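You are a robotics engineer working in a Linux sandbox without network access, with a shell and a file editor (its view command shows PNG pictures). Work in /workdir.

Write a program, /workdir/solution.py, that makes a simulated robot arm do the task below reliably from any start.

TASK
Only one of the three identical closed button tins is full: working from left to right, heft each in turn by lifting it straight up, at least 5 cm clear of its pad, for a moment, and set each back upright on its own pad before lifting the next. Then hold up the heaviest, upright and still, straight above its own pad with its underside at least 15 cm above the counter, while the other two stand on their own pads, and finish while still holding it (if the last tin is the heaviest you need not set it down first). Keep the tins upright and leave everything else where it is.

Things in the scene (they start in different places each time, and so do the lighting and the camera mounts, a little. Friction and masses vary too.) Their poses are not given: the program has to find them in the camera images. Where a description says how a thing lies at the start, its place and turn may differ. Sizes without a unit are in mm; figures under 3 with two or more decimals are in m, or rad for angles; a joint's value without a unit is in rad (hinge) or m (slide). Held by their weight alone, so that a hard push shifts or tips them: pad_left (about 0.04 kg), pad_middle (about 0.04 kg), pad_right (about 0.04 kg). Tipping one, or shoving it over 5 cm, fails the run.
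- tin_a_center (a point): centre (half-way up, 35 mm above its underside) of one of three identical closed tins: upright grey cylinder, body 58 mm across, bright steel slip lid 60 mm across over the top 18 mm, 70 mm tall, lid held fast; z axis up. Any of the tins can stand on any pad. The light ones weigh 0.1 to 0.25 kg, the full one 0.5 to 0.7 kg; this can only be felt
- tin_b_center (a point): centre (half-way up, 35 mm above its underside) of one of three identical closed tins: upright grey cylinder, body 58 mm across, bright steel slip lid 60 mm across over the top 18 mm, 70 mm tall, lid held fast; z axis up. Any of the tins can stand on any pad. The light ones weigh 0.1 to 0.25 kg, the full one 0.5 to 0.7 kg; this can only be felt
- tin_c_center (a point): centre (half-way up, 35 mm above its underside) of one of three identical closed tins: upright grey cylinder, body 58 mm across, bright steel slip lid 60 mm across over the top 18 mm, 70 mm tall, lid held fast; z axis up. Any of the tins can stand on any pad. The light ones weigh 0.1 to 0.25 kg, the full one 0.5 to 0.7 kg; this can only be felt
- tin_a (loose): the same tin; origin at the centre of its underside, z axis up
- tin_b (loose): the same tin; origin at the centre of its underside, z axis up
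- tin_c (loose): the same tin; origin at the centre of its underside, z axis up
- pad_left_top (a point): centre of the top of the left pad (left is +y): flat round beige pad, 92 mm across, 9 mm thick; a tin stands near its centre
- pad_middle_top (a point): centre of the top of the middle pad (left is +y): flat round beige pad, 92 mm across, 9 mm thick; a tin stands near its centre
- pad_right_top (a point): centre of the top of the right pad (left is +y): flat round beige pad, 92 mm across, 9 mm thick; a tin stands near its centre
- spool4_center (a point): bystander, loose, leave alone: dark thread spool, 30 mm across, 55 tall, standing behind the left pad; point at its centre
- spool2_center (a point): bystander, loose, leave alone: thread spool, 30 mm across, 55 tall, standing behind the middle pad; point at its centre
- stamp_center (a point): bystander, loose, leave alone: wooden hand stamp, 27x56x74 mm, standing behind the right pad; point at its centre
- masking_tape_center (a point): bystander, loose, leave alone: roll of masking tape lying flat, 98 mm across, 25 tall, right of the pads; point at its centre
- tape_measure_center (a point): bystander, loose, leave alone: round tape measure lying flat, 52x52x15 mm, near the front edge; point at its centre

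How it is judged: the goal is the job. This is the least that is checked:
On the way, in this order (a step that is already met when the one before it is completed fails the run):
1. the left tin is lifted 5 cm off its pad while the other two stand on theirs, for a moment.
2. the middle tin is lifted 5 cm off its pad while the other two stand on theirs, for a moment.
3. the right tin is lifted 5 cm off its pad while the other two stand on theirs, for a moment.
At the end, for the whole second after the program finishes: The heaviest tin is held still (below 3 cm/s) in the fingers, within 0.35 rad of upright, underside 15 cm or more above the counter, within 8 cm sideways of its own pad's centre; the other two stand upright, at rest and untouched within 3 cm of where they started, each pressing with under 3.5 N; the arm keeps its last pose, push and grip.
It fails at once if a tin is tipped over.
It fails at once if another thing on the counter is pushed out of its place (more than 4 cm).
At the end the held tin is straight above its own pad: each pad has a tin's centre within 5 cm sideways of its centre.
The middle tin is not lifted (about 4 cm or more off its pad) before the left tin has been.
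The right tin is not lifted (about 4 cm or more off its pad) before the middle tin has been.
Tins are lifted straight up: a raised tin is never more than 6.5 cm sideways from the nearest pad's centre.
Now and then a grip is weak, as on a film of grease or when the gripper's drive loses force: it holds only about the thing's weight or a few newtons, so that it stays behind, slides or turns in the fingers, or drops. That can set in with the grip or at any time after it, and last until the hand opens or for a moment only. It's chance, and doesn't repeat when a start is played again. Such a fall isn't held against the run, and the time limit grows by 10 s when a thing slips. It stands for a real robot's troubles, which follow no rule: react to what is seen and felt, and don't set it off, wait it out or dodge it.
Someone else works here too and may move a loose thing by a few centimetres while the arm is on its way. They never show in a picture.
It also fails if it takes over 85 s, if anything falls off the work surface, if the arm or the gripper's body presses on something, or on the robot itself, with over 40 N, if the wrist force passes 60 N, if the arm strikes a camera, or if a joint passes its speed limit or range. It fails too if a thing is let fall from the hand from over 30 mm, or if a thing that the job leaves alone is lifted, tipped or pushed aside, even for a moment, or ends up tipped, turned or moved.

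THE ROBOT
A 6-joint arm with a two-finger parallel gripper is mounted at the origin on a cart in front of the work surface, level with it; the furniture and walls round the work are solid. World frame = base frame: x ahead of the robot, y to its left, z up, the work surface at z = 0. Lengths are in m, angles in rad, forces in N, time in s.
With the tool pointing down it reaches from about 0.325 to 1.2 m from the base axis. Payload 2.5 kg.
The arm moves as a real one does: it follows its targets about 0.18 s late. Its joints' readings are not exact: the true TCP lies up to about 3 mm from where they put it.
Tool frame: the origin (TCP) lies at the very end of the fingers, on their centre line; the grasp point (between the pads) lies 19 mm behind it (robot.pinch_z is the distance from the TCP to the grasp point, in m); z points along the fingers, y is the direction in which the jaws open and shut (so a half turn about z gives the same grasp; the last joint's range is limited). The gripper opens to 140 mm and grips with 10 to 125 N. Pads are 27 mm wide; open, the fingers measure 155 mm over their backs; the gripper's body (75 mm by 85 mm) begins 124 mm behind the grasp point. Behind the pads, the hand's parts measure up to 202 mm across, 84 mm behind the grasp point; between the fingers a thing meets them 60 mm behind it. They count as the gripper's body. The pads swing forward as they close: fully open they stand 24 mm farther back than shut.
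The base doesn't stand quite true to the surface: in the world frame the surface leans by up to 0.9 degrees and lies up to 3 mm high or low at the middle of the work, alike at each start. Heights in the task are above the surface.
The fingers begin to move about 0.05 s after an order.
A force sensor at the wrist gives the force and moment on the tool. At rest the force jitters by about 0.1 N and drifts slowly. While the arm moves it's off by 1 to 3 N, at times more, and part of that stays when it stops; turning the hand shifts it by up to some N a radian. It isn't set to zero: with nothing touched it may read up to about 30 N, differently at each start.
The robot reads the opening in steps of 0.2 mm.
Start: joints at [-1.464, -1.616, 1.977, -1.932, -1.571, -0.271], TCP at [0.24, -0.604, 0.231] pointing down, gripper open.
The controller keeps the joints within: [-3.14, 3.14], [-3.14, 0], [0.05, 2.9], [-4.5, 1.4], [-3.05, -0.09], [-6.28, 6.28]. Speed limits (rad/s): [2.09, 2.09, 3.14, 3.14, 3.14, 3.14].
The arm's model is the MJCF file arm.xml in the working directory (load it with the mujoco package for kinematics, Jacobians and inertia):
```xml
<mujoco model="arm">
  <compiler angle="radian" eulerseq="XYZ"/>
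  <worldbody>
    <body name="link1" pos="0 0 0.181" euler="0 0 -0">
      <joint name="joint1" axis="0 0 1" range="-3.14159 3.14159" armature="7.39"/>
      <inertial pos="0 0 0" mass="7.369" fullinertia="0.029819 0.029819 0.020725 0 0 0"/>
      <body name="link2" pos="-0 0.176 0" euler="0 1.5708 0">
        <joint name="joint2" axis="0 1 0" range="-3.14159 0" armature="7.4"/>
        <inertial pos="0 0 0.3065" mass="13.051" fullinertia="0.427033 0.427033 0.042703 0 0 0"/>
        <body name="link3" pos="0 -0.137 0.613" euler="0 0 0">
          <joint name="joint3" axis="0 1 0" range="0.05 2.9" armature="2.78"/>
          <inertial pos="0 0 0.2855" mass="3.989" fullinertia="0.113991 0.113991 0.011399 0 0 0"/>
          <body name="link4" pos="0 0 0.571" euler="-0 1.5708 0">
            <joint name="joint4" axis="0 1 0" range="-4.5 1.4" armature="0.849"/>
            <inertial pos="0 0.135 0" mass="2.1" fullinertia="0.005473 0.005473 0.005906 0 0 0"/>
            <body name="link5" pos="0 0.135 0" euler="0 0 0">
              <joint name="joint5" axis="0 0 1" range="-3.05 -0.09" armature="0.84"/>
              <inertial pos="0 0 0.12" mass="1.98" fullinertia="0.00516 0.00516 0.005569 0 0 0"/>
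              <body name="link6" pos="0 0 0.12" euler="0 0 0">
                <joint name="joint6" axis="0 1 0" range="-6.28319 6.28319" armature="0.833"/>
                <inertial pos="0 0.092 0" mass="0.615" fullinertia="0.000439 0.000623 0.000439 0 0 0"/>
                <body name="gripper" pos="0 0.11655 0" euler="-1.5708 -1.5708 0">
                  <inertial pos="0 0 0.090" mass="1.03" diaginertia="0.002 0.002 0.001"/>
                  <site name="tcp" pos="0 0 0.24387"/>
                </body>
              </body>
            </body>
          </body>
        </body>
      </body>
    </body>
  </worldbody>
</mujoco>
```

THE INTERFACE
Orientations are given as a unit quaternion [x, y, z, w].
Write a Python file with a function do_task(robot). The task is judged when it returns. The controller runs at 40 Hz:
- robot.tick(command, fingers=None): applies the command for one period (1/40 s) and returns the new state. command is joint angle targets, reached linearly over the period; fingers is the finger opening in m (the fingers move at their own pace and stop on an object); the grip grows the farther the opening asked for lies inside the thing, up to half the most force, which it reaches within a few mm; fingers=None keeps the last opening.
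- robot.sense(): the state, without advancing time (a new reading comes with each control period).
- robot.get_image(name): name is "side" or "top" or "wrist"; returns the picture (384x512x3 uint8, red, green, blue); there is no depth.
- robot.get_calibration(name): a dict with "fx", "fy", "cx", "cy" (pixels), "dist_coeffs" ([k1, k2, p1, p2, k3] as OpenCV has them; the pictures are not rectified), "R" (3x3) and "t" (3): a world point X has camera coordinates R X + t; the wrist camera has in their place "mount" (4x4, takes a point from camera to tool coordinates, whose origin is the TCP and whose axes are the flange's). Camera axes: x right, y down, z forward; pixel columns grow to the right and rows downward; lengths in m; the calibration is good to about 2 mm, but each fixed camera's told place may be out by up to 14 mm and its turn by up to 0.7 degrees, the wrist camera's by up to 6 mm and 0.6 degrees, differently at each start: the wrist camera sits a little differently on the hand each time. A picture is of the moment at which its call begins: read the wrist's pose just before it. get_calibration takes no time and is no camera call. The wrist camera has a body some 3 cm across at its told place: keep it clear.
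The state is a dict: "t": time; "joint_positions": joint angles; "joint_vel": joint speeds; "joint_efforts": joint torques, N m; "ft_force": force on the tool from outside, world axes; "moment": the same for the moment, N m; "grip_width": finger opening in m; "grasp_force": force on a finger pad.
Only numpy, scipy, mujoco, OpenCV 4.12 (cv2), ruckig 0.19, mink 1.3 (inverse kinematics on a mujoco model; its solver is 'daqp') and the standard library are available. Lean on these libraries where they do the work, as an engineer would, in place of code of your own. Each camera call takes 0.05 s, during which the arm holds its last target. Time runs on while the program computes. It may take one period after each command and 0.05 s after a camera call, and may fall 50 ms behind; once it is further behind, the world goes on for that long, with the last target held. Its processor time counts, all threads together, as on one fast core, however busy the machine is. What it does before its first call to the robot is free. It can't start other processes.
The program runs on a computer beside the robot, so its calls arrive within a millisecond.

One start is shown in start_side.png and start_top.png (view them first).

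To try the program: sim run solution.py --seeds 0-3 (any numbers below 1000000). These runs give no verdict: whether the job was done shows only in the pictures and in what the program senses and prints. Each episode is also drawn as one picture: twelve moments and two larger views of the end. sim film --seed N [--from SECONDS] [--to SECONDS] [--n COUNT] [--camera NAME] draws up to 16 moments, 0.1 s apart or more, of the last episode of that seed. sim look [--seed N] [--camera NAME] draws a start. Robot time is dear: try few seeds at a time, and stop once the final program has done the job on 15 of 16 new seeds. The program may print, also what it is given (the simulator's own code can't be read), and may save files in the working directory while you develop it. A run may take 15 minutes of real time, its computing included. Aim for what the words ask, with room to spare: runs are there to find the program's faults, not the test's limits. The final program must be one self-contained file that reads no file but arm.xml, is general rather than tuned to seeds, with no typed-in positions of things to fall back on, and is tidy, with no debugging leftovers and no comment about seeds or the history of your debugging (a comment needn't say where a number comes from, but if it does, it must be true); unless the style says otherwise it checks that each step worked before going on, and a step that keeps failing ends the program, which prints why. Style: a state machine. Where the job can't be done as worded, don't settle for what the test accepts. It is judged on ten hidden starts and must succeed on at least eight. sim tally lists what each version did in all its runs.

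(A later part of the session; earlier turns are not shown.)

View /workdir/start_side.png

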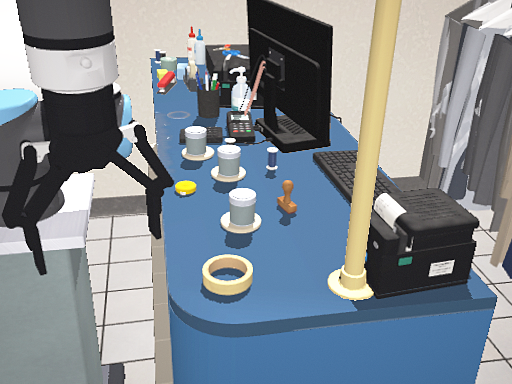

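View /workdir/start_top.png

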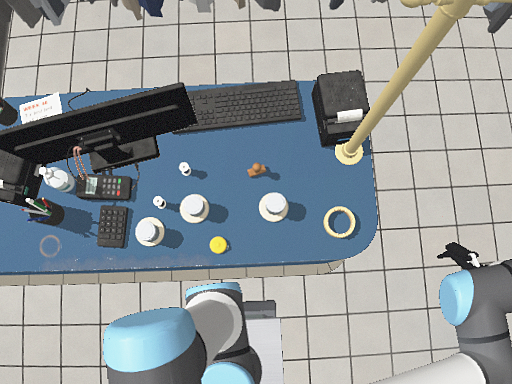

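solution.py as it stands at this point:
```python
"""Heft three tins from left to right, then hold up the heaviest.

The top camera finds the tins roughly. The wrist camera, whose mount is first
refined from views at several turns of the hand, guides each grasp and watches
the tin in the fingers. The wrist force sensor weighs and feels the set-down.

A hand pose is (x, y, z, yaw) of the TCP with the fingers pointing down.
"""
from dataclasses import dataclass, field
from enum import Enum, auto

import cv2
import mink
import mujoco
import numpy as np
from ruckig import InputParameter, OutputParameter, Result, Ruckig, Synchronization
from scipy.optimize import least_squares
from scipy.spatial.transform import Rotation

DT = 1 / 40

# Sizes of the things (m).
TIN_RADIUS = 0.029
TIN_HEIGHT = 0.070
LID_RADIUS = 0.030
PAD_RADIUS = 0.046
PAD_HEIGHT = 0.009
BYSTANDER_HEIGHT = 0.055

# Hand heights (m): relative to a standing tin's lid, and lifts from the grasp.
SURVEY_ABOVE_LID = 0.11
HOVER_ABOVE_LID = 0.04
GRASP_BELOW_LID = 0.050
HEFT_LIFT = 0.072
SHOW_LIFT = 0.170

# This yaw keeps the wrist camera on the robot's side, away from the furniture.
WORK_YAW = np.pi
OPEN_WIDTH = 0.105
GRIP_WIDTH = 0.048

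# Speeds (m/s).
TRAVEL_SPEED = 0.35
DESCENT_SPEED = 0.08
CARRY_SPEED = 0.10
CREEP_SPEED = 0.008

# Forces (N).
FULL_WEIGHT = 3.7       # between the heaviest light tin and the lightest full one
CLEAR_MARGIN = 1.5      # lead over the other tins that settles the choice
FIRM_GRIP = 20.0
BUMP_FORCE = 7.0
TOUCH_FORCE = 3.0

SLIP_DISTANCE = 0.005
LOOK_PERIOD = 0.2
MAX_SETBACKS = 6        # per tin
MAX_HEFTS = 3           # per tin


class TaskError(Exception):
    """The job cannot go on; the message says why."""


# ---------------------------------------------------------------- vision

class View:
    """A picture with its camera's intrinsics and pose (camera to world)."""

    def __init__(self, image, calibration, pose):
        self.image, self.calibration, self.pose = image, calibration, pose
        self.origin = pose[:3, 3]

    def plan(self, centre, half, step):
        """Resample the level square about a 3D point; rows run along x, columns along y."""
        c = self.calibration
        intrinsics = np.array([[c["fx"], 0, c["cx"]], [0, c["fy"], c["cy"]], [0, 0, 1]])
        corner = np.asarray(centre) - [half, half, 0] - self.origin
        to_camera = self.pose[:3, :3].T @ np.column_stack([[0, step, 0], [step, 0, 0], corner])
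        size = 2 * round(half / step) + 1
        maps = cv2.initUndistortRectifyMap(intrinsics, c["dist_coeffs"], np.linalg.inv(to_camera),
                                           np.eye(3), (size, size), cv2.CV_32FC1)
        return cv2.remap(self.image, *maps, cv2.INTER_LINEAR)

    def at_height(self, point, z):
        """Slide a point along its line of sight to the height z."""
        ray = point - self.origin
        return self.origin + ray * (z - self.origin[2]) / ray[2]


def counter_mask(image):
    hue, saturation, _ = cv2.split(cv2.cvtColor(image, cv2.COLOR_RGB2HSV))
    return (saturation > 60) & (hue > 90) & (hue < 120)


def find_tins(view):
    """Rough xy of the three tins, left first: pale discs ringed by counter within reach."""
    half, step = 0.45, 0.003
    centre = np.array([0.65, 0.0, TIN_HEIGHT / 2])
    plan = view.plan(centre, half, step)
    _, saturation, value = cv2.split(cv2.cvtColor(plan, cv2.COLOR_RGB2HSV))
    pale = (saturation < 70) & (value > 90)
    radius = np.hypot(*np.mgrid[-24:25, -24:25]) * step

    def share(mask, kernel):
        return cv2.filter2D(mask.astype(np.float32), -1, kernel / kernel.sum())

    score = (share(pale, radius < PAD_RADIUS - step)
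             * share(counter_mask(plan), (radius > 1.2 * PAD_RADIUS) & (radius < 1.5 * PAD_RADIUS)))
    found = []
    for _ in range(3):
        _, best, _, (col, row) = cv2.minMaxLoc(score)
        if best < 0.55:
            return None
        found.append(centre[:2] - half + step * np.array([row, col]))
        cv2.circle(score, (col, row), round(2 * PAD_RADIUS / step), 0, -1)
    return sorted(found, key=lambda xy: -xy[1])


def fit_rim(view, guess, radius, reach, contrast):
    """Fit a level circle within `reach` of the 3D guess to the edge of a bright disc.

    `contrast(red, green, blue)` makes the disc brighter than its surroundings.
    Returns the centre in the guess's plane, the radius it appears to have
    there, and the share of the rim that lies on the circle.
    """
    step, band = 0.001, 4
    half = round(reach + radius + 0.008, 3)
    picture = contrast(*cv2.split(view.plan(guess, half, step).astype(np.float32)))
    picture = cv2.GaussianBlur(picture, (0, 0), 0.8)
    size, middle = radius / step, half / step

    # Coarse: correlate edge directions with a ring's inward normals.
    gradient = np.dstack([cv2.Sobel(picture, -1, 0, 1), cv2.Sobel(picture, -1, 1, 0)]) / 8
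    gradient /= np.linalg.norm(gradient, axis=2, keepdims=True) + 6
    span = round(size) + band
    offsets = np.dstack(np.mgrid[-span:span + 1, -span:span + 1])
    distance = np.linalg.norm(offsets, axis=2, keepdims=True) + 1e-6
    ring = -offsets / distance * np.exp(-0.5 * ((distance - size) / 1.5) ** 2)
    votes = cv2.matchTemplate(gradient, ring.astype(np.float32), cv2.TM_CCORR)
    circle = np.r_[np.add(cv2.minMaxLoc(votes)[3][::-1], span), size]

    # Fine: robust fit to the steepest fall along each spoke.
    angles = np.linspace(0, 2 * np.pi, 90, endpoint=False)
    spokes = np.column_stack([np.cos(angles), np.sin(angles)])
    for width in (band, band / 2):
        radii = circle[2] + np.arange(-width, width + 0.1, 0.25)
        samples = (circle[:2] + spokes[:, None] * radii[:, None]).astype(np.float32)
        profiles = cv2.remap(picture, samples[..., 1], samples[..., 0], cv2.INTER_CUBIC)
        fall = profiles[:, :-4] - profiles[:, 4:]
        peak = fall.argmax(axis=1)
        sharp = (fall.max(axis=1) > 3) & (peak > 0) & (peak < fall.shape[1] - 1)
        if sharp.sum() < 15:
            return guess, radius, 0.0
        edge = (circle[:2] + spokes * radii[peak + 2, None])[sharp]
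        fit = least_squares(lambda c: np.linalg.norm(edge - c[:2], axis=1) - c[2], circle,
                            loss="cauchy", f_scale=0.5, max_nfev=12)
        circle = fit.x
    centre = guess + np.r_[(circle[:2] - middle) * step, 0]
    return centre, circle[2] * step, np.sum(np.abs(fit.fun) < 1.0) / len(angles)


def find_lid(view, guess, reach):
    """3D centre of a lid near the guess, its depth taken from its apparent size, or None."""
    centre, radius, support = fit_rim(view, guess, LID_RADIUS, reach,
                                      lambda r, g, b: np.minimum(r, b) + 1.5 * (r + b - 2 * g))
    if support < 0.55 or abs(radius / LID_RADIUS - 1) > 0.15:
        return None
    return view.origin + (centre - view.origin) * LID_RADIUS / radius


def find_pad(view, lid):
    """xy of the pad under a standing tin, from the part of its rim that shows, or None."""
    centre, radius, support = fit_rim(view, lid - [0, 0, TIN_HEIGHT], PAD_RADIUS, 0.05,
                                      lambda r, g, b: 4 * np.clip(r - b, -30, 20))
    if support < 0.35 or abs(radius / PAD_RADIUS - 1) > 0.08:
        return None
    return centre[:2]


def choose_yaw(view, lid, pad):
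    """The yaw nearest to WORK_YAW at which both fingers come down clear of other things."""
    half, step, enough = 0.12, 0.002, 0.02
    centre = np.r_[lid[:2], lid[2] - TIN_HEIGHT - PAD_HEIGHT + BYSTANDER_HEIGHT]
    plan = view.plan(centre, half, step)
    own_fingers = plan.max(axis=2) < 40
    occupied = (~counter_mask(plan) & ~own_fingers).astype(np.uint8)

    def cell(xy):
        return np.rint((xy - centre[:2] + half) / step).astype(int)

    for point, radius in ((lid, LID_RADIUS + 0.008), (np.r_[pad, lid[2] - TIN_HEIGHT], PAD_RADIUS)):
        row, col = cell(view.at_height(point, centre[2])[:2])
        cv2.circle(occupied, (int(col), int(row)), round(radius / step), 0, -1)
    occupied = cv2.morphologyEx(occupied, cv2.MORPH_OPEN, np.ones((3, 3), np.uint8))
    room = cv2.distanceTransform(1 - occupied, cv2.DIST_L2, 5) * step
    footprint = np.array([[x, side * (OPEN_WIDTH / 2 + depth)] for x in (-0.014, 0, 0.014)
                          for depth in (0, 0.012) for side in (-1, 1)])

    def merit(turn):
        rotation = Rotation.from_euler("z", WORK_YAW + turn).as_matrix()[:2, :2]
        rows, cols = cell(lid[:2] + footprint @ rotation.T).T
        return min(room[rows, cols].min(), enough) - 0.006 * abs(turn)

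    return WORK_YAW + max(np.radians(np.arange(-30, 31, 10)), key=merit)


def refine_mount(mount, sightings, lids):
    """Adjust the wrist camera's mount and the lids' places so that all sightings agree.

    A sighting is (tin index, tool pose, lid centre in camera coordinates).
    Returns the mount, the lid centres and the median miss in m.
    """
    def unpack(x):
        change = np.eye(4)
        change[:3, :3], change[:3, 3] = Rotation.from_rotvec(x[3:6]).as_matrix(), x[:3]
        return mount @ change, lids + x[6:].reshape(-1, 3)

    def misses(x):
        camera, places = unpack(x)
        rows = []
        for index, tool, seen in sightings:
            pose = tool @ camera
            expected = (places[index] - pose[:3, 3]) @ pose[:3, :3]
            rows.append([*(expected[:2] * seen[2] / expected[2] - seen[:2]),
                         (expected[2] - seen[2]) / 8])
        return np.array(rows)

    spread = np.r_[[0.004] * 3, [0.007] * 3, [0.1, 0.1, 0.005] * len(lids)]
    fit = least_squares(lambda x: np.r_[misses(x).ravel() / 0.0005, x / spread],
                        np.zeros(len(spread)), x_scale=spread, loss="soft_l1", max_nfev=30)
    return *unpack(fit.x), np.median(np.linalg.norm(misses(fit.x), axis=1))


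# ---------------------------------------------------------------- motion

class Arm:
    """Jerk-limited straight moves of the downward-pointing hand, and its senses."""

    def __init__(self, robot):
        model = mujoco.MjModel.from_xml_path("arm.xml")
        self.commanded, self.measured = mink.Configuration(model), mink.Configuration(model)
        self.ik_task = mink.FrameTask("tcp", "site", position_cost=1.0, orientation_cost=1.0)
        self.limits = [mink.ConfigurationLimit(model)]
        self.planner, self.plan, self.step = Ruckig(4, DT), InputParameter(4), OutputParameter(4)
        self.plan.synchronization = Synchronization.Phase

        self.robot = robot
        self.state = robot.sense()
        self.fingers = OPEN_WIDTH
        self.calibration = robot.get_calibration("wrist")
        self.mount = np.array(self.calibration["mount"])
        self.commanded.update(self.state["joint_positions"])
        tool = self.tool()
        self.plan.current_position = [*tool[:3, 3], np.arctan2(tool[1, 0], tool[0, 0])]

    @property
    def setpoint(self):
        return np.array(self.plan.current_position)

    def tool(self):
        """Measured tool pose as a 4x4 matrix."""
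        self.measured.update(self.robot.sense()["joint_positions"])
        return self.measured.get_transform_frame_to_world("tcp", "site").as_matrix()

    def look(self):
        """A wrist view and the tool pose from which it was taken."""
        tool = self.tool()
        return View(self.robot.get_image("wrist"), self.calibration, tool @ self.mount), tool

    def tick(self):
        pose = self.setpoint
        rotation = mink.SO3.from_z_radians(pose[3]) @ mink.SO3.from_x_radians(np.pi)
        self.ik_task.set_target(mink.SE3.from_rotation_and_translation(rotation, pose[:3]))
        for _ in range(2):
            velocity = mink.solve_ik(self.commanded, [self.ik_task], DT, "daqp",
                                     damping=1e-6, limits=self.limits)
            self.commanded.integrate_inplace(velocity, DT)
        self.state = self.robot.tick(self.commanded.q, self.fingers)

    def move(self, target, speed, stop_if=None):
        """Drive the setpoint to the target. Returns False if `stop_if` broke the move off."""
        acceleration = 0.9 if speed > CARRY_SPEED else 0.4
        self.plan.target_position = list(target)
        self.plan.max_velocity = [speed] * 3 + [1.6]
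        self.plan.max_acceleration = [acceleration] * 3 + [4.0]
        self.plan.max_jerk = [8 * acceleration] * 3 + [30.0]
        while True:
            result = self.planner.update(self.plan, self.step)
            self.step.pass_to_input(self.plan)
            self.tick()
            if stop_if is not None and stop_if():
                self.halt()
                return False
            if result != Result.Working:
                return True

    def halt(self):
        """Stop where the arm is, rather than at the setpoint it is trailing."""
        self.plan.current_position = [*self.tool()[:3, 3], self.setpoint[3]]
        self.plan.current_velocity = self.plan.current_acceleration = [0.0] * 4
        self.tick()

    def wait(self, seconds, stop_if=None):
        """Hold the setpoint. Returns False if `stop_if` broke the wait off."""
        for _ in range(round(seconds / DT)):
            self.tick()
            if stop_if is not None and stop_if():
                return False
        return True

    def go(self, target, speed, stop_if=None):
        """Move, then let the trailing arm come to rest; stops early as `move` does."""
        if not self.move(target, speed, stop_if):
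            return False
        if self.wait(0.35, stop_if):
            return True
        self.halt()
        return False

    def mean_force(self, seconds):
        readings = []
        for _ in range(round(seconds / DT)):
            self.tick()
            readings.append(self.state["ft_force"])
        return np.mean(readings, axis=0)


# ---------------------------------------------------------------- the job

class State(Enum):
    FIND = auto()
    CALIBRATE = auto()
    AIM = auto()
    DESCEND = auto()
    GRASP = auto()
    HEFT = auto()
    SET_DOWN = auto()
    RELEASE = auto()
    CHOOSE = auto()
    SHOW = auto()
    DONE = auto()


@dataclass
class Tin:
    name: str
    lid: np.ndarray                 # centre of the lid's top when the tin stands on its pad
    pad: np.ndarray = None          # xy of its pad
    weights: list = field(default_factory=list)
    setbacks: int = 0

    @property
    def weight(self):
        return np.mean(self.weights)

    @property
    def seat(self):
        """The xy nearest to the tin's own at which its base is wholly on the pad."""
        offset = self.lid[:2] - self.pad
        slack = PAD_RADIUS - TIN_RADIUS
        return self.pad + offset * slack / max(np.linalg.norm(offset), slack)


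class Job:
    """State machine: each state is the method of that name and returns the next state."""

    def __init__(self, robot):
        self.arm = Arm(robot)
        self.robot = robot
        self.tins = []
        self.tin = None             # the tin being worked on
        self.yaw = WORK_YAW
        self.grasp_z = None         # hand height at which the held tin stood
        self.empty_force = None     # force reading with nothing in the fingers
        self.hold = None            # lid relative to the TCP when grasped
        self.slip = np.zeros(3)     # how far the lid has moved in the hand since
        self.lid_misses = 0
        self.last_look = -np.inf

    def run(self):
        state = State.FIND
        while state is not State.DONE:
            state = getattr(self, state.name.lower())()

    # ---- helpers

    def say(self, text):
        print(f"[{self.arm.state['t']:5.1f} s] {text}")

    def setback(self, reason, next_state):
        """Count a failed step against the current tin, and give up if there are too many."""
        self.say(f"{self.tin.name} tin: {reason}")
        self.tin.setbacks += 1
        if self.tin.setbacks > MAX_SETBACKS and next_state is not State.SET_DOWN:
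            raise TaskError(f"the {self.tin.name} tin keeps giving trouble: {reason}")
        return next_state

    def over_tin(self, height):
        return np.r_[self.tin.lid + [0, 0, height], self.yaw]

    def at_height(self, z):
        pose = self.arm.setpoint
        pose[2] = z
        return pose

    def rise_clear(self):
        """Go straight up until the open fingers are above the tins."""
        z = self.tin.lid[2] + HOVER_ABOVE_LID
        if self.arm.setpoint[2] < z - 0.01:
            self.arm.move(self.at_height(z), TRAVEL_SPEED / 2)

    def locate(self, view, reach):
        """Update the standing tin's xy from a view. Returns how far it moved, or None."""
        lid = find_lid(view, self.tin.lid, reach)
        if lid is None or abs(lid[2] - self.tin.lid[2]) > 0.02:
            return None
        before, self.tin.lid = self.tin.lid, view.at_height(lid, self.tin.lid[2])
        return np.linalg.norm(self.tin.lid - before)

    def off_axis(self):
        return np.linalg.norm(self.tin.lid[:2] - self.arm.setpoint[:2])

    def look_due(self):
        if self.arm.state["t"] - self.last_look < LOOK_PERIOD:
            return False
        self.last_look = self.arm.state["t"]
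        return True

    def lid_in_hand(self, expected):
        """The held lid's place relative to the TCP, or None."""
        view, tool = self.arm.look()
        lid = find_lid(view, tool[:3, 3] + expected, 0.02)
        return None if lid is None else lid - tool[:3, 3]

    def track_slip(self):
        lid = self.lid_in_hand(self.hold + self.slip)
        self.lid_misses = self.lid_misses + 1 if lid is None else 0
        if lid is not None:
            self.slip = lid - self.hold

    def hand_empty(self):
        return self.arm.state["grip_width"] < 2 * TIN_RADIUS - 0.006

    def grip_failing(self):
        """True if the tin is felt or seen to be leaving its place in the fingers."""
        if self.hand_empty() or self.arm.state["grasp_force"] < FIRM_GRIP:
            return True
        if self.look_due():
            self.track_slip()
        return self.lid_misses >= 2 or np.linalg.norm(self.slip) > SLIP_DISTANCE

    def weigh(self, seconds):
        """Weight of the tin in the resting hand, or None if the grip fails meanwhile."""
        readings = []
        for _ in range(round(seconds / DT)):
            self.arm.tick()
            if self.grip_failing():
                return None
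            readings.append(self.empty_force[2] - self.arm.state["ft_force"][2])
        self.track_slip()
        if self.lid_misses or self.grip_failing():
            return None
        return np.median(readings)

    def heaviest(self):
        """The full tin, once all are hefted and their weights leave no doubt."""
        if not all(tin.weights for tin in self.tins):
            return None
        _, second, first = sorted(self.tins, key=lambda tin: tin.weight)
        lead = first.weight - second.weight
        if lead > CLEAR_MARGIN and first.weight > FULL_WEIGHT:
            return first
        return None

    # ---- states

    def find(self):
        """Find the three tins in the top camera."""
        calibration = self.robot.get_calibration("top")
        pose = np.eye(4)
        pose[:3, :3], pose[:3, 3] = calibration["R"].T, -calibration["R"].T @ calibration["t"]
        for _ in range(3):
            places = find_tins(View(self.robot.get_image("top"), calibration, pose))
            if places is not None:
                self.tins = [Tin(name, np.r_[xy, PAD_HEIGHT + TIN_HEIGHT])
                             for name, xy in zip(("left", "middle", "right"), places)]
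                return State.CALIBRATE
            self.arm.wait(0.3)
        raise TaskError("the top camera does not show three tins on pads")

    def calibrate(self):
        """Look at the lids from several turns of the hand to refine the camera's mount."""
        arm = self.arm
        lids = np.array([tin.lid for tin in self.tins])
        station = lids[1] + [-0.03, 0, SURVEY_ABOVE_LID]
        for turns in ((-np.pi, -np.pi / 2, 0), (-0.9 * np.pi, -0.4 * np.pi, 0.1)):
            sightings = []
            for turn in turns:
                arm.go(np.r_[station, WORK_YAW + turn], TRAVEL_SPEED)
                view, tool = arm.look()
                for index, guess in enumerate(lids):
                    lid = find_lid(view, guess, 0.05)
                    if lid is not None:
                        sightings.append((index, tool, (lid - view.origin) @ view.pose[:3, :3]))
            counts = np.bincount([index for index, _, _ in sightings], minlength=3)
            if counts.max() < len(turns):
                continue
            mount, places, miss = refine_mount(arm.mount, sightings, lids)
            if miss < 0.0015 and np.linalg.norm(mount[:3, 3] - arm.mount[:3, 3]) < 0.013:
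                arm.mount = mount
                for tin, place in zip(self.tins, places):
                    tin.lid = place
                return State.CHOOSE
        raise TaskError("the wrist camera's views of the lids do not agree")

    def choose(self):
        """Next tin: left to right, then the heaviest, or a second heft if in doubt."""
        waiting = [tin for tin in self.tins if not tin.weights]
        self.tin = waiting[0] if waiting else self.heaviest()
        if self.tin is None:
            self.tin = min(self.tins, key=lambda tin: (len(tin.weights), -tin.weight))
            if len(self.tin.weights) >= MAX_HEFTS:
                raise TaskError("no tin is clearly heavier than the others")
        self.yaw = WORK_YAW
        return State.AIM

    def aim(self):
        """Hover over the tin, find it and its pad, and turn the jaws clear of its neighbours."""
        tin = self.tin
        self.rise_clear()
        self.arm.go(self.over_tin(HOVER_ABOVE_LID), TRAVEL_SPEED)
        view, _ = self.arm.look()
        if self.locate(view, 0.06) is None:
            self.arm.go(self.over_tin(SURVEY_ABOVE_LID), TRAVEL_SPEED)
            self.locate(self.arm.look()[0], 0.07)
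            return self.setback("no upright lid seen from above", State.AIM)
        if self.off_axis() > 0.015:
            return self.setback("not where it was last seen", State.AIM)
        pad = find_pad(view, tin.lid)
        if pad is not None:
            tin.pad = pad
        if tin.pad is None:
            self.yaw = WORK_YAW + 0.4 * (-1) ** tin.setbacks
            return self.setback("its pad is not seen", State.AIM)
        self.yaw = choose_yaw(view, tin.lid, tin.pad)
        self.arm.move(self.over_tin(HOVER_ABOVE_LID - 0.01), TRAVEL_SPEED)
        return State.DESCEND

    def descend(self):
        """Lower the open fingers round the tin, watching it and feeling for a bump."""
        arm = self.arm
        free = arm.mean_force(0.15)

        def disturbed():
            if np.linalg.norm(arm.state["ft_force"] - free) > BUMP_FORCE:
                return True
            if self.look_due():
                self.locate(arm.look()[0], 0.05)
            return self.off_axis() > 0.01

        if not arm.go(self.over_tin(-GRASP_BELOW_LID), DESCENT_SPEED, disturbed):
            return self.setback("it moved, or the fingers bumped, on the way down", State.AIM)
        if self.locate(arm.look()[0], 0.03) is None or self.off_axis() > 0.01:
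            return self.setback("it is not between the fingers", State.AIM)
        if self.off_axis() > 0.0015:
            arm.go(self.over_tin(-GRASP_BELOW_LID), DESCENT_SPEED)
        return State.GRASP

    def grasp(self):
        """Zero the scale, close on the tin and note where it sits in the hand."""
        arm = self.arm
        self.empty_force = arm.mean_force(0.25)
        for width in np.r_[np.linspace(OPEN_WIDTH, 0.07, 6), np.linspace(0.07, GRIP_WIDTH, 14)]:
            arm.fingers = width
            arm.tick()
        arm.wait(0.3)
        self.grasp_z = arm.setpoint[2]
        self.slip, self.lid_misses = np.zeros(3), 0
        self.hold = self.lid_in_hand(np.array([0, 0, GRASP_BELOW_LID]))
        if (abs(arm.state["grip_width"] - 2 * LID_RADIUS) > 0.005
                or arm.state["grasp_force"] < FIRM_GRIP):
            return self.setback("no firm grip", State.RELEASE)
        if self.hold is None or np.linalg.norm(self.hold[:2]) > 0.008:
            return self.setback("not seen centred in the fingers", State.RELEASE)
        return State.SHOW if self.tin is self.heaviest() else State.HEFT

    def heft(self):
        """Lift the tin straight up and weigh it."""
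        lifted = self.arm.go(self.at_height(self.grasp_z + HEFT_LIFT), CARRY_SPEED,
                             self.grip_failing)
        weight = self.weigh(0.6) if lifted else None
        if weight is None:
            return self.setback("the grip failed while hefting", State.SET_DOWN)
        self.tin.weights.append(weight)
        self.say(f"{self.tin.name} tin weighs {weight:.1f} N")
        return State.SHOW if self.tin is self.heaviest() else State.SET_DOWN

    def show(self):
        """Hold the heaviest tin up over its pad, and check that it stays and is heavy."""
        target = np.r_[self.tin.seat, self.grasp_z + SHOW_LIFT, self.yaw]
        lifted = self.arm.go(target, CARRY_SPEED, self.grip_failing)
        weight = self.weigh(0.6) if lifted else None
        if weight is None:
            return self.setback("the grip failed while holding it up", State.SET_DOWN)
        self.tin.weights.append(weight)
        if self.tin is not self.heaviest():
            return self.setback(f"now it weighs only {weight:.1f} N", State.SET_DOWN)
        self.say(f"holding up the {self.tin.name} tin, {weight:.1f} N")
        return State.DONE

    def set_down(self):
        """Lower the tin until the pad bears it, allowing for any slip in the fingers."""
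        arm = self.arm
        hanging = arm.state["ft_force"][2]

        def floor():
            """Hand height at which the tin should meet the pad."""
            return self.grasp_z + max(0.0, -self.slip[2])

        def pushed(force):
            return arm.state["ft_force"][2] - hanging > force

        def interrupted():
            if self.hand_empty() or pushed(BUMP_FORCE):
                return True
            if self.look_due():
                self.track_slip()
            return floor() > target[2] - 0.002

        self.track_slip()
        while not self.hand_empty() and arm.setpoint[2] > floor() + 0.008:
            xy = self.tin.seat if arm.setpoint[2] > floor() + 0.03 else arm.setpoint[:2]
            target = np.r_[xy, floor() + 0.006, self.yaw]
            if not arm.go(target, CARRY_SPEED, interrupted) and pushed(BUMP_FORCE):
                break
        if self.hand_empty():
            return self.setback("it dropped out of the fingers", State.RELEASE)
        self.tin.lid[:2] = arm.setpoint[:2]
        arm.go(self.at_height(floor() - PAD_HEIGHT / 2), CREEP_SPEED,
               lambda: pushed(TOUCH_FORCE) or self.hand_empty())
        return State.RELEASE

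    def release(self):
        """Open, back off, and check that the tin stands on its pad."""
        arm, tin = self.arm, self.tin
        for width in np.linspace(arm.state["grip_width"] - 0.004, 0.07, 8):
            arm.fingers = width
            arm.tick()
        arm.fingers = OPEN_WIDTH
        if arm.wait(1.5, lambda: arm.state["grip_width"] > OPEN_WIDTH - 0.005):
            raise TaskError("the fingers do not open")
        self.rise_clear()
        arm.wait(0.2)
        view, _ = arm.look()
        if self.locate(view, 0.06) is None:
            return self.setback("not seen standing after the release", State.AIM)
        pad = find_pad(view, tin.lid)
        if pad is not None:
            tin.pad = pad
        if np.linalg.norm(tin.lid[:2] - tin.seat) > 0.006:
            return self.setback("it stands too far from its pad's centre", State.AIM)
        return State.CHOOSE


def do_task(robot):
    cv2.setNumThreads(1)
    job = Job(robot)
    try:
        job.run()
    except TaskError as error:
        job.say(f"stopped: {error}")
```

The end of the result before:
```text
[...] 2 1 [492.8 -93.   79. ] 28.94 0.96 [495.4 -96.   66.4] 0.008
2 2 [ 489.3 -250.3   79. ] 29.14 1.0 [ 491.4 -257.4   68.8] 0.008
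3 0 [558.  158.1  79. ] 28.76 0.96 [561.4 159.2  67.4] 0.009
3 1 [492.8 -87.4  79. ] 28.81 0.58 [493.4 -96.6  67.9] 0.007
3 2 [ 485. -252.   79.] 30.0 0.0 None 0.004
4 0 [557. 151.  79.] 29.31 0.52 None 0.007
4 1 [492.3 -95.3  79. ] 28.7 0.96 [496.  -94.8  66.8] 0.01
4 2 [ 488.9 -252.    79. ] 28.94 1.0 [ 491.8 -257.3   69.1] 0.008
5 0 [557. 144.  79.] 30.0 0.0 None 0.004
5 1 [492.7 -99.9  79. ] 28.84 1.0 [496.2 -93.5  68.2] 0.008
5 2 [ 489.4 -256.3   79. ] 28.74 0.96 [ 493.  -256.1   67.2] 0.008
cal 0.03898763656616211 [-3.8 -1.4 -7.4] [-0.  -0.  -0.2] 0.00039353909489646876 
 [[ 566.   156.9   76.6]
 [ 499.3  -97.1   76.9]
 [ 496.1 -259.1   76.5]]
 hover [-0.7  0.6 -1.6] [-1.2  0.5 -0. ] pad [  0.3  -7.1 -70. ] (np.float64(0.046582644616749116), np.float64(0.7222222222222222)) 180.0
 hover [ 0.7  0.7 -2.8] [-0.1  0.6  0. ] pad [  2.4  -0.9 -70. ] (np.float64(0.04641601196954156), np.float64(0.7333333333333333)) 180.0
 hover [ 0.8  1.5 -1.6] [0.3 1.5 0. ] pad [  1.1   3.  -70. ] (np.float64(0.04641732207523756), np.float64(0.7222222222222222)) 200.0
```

```bash
cd /workdir; cat > dev/rad.py <<'E'
import sys;sys.path.insert(0,'.')
from solution import *
import pickle,glob
np.set_printoptions(precision=2,suppress=True,linewidth=200)
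for f in sorted(glob.glob('dev/r_*')):
    d=pickle.load(open(f,'rb'));M=d['c']['mount'];lids=np.c_[d['tins'][:,:2],[.079]*3];S=[]
    for T,im in d['rec']:
        v=View(im,d['c'],T@M)
        for i,g in enumerate(lids):
            c,r,s=fit_rim(v,g,.0293,.05,lambda r, g, b: np.minimum(r, b) + 1.5 * (r + b - 2 * g))
            if s>.8:S.append((i,T,(c-v.origin)@v.pose[:3,:3],r))
    def res(x,rad=False):
        C=np.eye(4);C[:3,:3]=Rotation.from_rotvec(x[3:6]).as_matrix();C[:3,3]=x[:3];o=[];R=[]
        for i,T,s,r in S:
            P=T@M@C;e=(lids[i]+x[6+3*i:9+3*i]-P[:3,3])@P[:3,:3];o+=list((e[:2]*s[2]/e[2]-s[:2])/.0005);R.append(r*e[2]/s[2])
        return np.array(R) if rad else np.r_[o,x/np.r_[[.004]*3,[.007]*3,[.1,.1,.005]*3]]
    F=least_squares(res,np.zeros(15));print(F.x*1e3,np.std(F.fun),'\n',res(F.x,1)*1e3)
E
python dev/rad.py
```

```text
[-2.26  0.11 -1.19  2.65  1.11  3.44  4.18 15.52 -2.6   3.54  2.5  -0.67  9.99 -0.24  1.42] 0.2282562460146693 
 [29.69 29.5  29.52 29.8  29.85 29.82 29.88 29.6  29.53]
[-0.69  2.81 -6.12  1.83  0.79  7.02 15.12  6.19 -4.72 26.94  0.91 -3.57 25.57 -2.96 -2.04] 0.432039945359672 
 [29.61 29.51 29.42 29.53 29.62 29.59 29.62 29.61 29.58 29.64]
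[-2.24  5.15 -4.09 -0.79  0.42 -3.57  6.64 12.55 -2.58  9.01  0.96 -2.82 10.09 -6.24 -2.74] 0.3726694083303909 
 [29.39 29.62 29.69 29.62 29.63 29.8  29.61 29.54 29.82 29.69 29.61]
```

```bash
cd /workdir; python - <<'E'
s=open('solution.py').read()
s=s.replace("LID_RADIUS = 0.030\n","LID_RADIUS = 0.030\nRIM_RADIUS = 0.0296     # the lid's top face as the camera sees it\n")
s=s.replace("def find_lid(view, guess, reach):","def find_lid(view, guess, reach, least_support=0.55):")
s=s.replace("fit_rim(view, guess, LID_RADIUS, reach","fit_rim(view, guess, RIM_RADIUS, reach")
s=s.replace("support < 0.55 or abs(radius / LID_RADIUS - 1)","support < least_support or abs(radius / RIM_RADIUS - 1)")
s=s.replace("(centre - view.origin) * LID_RADIUS / radius","(centre - view.origin) * RIM_RADIUS / radius")
s=s.replace("lid = find_lid(view, guess, 0.05)\n","lid = find_lid(view, guess, 0.05, least_support=0.72)\n")
open('solution.py','w').write(s)
E
cat > dev/hook.py <<'E'

import pickle
_LOG=dict(tick=[],img=[],ev=[],fit=[])
_tick=Arm.tick
def tick(s):
    _tick(s);st=s.state
    _LOG['tick'].append(np.r_[st['t'],s.setpoint,s.tool()[:3,3],st['ft_force'],st['grip_width'],st['grasp_force'],s.fingers])
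Arm.tick=tick
_look=Arm.look
def look(s):
    v,T=_look(s);_LOG['img'].append((s.state['t'],T,v.pose,v.image));return v,T
Arm.look=look
_fr=fit_rim
def fit_rim(view,guess,radius,reach,contrast):
    r=_fr(view,guess,radius,reach,contrast);_LOG['fit'].append((len(_LOG['img'])-1,np.array(guess),radius,reach,r));return r
def run(s):
    state=State.FIND;line=[];np.set_printoptions(precision=1,suppress=True,linewidth=200)
    try:
        while state is not State.DONE:
            t0=s.arm.state['t'];n=len(_LOG['tick']);new=getattr(s,state.name.lower())();_LOG['ev'].append((t0,state.name))
            x=''
            if state is State.CALIBRATE: x=f"mount {(s.arm.mount-s.arm.calibration['mount'])[:3,3]*1e3} lids {np.array([t.lid for t in s.tins]).ravel()*1e3}"
            if state is State.AIM and s.tin.pad is not None: x=f"lid {s.tin.lid*1e3} off-pad {(s.tin.lid[:2]-s.tin.pad)*1e3} yaw {np.degrees(s.yaw):.0f}"
            if state is State.GRASP and s.hold is not None: x=f"hold {s.hold*1e3} w {s.arm.state['grip_width']*1e3:.1f} f {s.arm.state['grasp_force']:.0f} dF {s.arm.state['ft_force']-s.empty_force}"
            if state in (State.HEFT,State.SHOW): x=f"slip {s.slip*1e3} miss {s.lid_misses}"
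            if state is State.SET_DOWN: x=f"slip {s.slip*1e3} dz {(s.arm.setpoint[2]-s.grasp_z)*1e3:.1f} Fmax {max([r[10] for r in _LOG['tick'][n:]],default=0)-s.empty_force[2]:.1f}"
            if state is State.RELEASE: x=f"lid {s.tin.lid*1e3} off-pad {(s.tin.lid[:2]-s.tin.pad)*1e3}"
            if x: print(f'   {t0:5.1f} {state.name} {x}')
            state=new
    finally:
        _LOG['cal']=s.arm.calibration;_LOG['mount']=s.arm.mount
        key=int(abs(s.robot.get_calibration('top')['t'][0])*1e6);print('key',key)
        _LOG['img']=[(a,b,c,d) for a,b,c,d in _LOG['img']]
        pickle.dump(_LOG,open(f'dev/L_{key}.pkl','wb'))
Job.run=run
E
cat > dev/go.sh <<'E'
cd /workdir; cat solution.py dev/hook.py > dbg.py; sim run dbg.py --seeds $1
E
bash dev/go.sh 0-1
```

```text
seed 0: stopped at 54.10 s: the program stopped with an error, or used up its computing time (54.1 s)
  peaks (forces smoothed over 0.04 s; joint_speed as a share of its limit): {'wrist_N': 8.48, 'joint_speed': 0.5}
  printed:
    Traceback (most recent call last):
      File "/workdir/dbg.py", line 671, in do_task
        job.run()
        ~~~~~~~^^
      File "/workdir/dbg.py", line 707, in run
        pickle.dump(_LOG,open(f'dev/L_{key}.pkl','wb'))
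        ~~~~~~~~~~~^^^^^^^^^^^^^^^^^^^^^^^^^^^^^^^^^^^^
    OSError: [Errno 27] File too large
         0.0 CALIBRATE mount [ 2.6 -2.2 -2.2] lids [ 494.3  101.2   77.2  533.5  -59.5   78.5  473.6 -259.    78.5]
         6.3 AIM lid [495.  102.4  77.2] off-pad [-0.2 -7.9] yaw 180
        10.5 GRASP hold [-0.5  0.6 50.1] w 58.1 f 62 dF [-1.3  0.   6.4]
    [ 14.3 s] left tin weighs 6.1 N
        11.7 HEFT slip [ 0.1  0.  -0.1] miss 0
        14.3 SET_DOWN slip [-0.  0. -0.] dz 0.4 Fmax 5.0
        17.2 RELEASE lid [494.2 103.1  77.2] off-pad [-0.8 -7.2]
        18.7 AIM lid [533.3 -59.1  78.5] off-pad [4.1 1.9] yaw 180
        22.9 GRASP hold [-0.3  0.6 49.5] w 58.1 f 62 dF [-0.6  0.1  5.6]
    [ 26.7 s] middle tin weighs 1.0 N
        24.0 HEFT slip [-0. -0. -0.] miss 0
        26.7 SET_DOWN slip [-0.  0.  0.] dz 0.3 Fmax 9.0
        29.6 RELEASE lid [532.9 -58.2  78.5] off-pad [3.6 2.8]
        31.1 AIM lid [ 472.6 -259.3   78.5] off-pad [-9.4 -0.1] yaw 150
        35.9 GRASP hold [ 0.4  0.6 48.9] w 58.1 f 62 dF [-0.6  0.6  5.8]
    [ 39.7 s] right tin weighs 2.4 N
        37.0 HEFT slip [ 0.2 -0.1 -0.2] miss 0
        39.7 SET_DOWN slip [ 0.1 -0.1 -0.2] dz 0.3 Fmax 9.1
        42.6 RELEASE lid [ 472.7 -258.9   78.5] off-pad [-9.4  0.3]
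        44.1 AIM lid [494.3 103.2  77.2] off-pad [-0.8 -7.2] yaw 180
        48.9 GRASP hold [-0.5  0.6 50.2] w 58.1 f 62 dF [-0.9  0.1  6.5]
    [ 54.0 s] holding up the left tin, 6.1 N
        50.0 SHOW slip [ 0.1 -0.  -0.1] miss 0
    key 59509
seed 1: stopped at 44.08 s: the program stopped with an error, or used up its computing time (44.08 s)
  peaks (forces smoothed over 0.04 s; joint_speed as a share of its limit): {'wrist_N': 9.13, 'joint_speed': 0.5}
  printed:
    Traceback (most recent call last):
      File "/workdir/dbg.py", line 671, in do_task
        job.run()
        ~~~~~~~^^
      File "/workdir/dbg.py", line 707, in run
        pickle.dump(_LOG,open(f'dev/L_{key}.pkl','wb'))
        ~~~~~~~~~~~^^^^^^^^^^^^^^^^^^^^^^^^^^^^^^^^^^^^
    OSError: [Errno 27] File too large
         0.0 CALIBRATE mount [ 2.1  3.2 -2.3] lids [ 497.5  258.    76.4  493.1   -1.8   76.9  530.  -258.9   80.4]
         6.5 AIM lid [498.1 258.9  76.4] off-pad [-4.9  2.5] yaw 180
        10.9 GRASP hold [-1.1 -0.1 51. ] w 58.1 f 62 dF [-0.6 -0.2  5. ]
    [ 14.8 s] left tin weighs 2.1 N
        12.1 HEFT slip [ 0.2  0.1 -0.5] miss 0
        14.8 SET_DOWN slip [ 0.1  0.  -0.1] dz 0.4 Fmax 8.7
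        17.8 RELEASE lid [497.5 258.9  76.4] off-pad [-5.4  2.6]
        19.2 AIM lid [492.9  -2.   76.9] off-pad [-6.2 -0.7] yaw 200
        24.0 GRASP hold [-0.5 -0.3 49.9] w 58.1 f 62 dF [-0.6  0.1  6.2]
    [ 27.8 s] middle tin weighs 1.7 N
        25.1 HEFT slip [ 0.1  0.1 -0.2] miss 0
        27.8 SET_DOWN slip [0. 0. 0.] dz 0.3 Fmax 10.3
        30.8 RELEASE lid [492.6  -2.4  76.9] off-pad [-6.5 -1.2]
        32.2 AIM lid [ 529.1 -261.6   80.4] off-pad [ 2.6 -2.7] yaw 200
        37.0 GRASP hold [ 0.6  0.2 46.8] w 58.1 f 62 dF [-0.7  0.9  6.6]
    [ 40.9 s] right tin weighs 6.3 N
        38.1 HEFT slip [ 0.  -0.1 -0.1] miss 0
    [ 44.0 s] holding up the right tin, 6.4 N
        40.9 SHOW slip [-0.  -0.1  0.1] miss 0
    key 61679
seed 0 drawn, picture: /workdir/pics/film_6_0.png
seed 1 drawn, picture: /workdir/pics/film_6_1.png
2 run
```

View /workdir/pics/film_6_0.png

```bash
cd /workdir; ls -la dev/L_*; rm dev/L_*; sed -i "s|_LOG\['img'\]=\[(a,b,c,d) for|_LOG['img']=[(a,b,c,cv2.imencode('.jpg',d[...,::-1],[1,95])[1]) for|" dev/hook.py; sim film --seed 0 --from 7 --to 19 --n 12 --camera wrist
```

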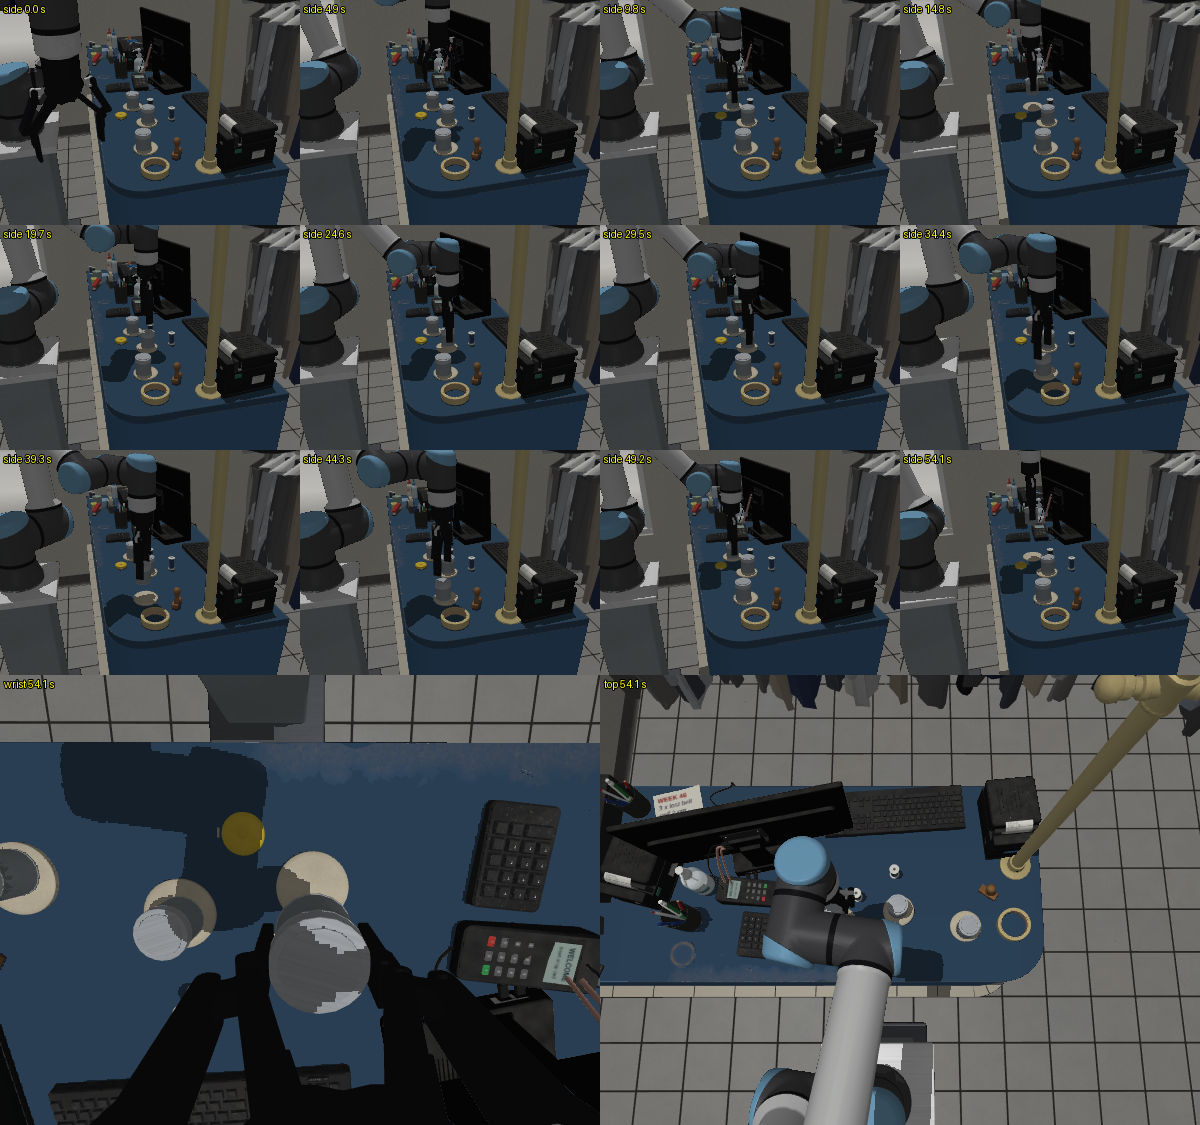

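```text
-rw-r--r-- 1 agent agent 67108864 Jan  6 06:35 dev/L_59509.pkl
-rw-r--r-- 1 agent agent 67108864 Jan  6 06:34 dev/L_61679.pkl
picture: /workdir/pics/part_0_0.png
```

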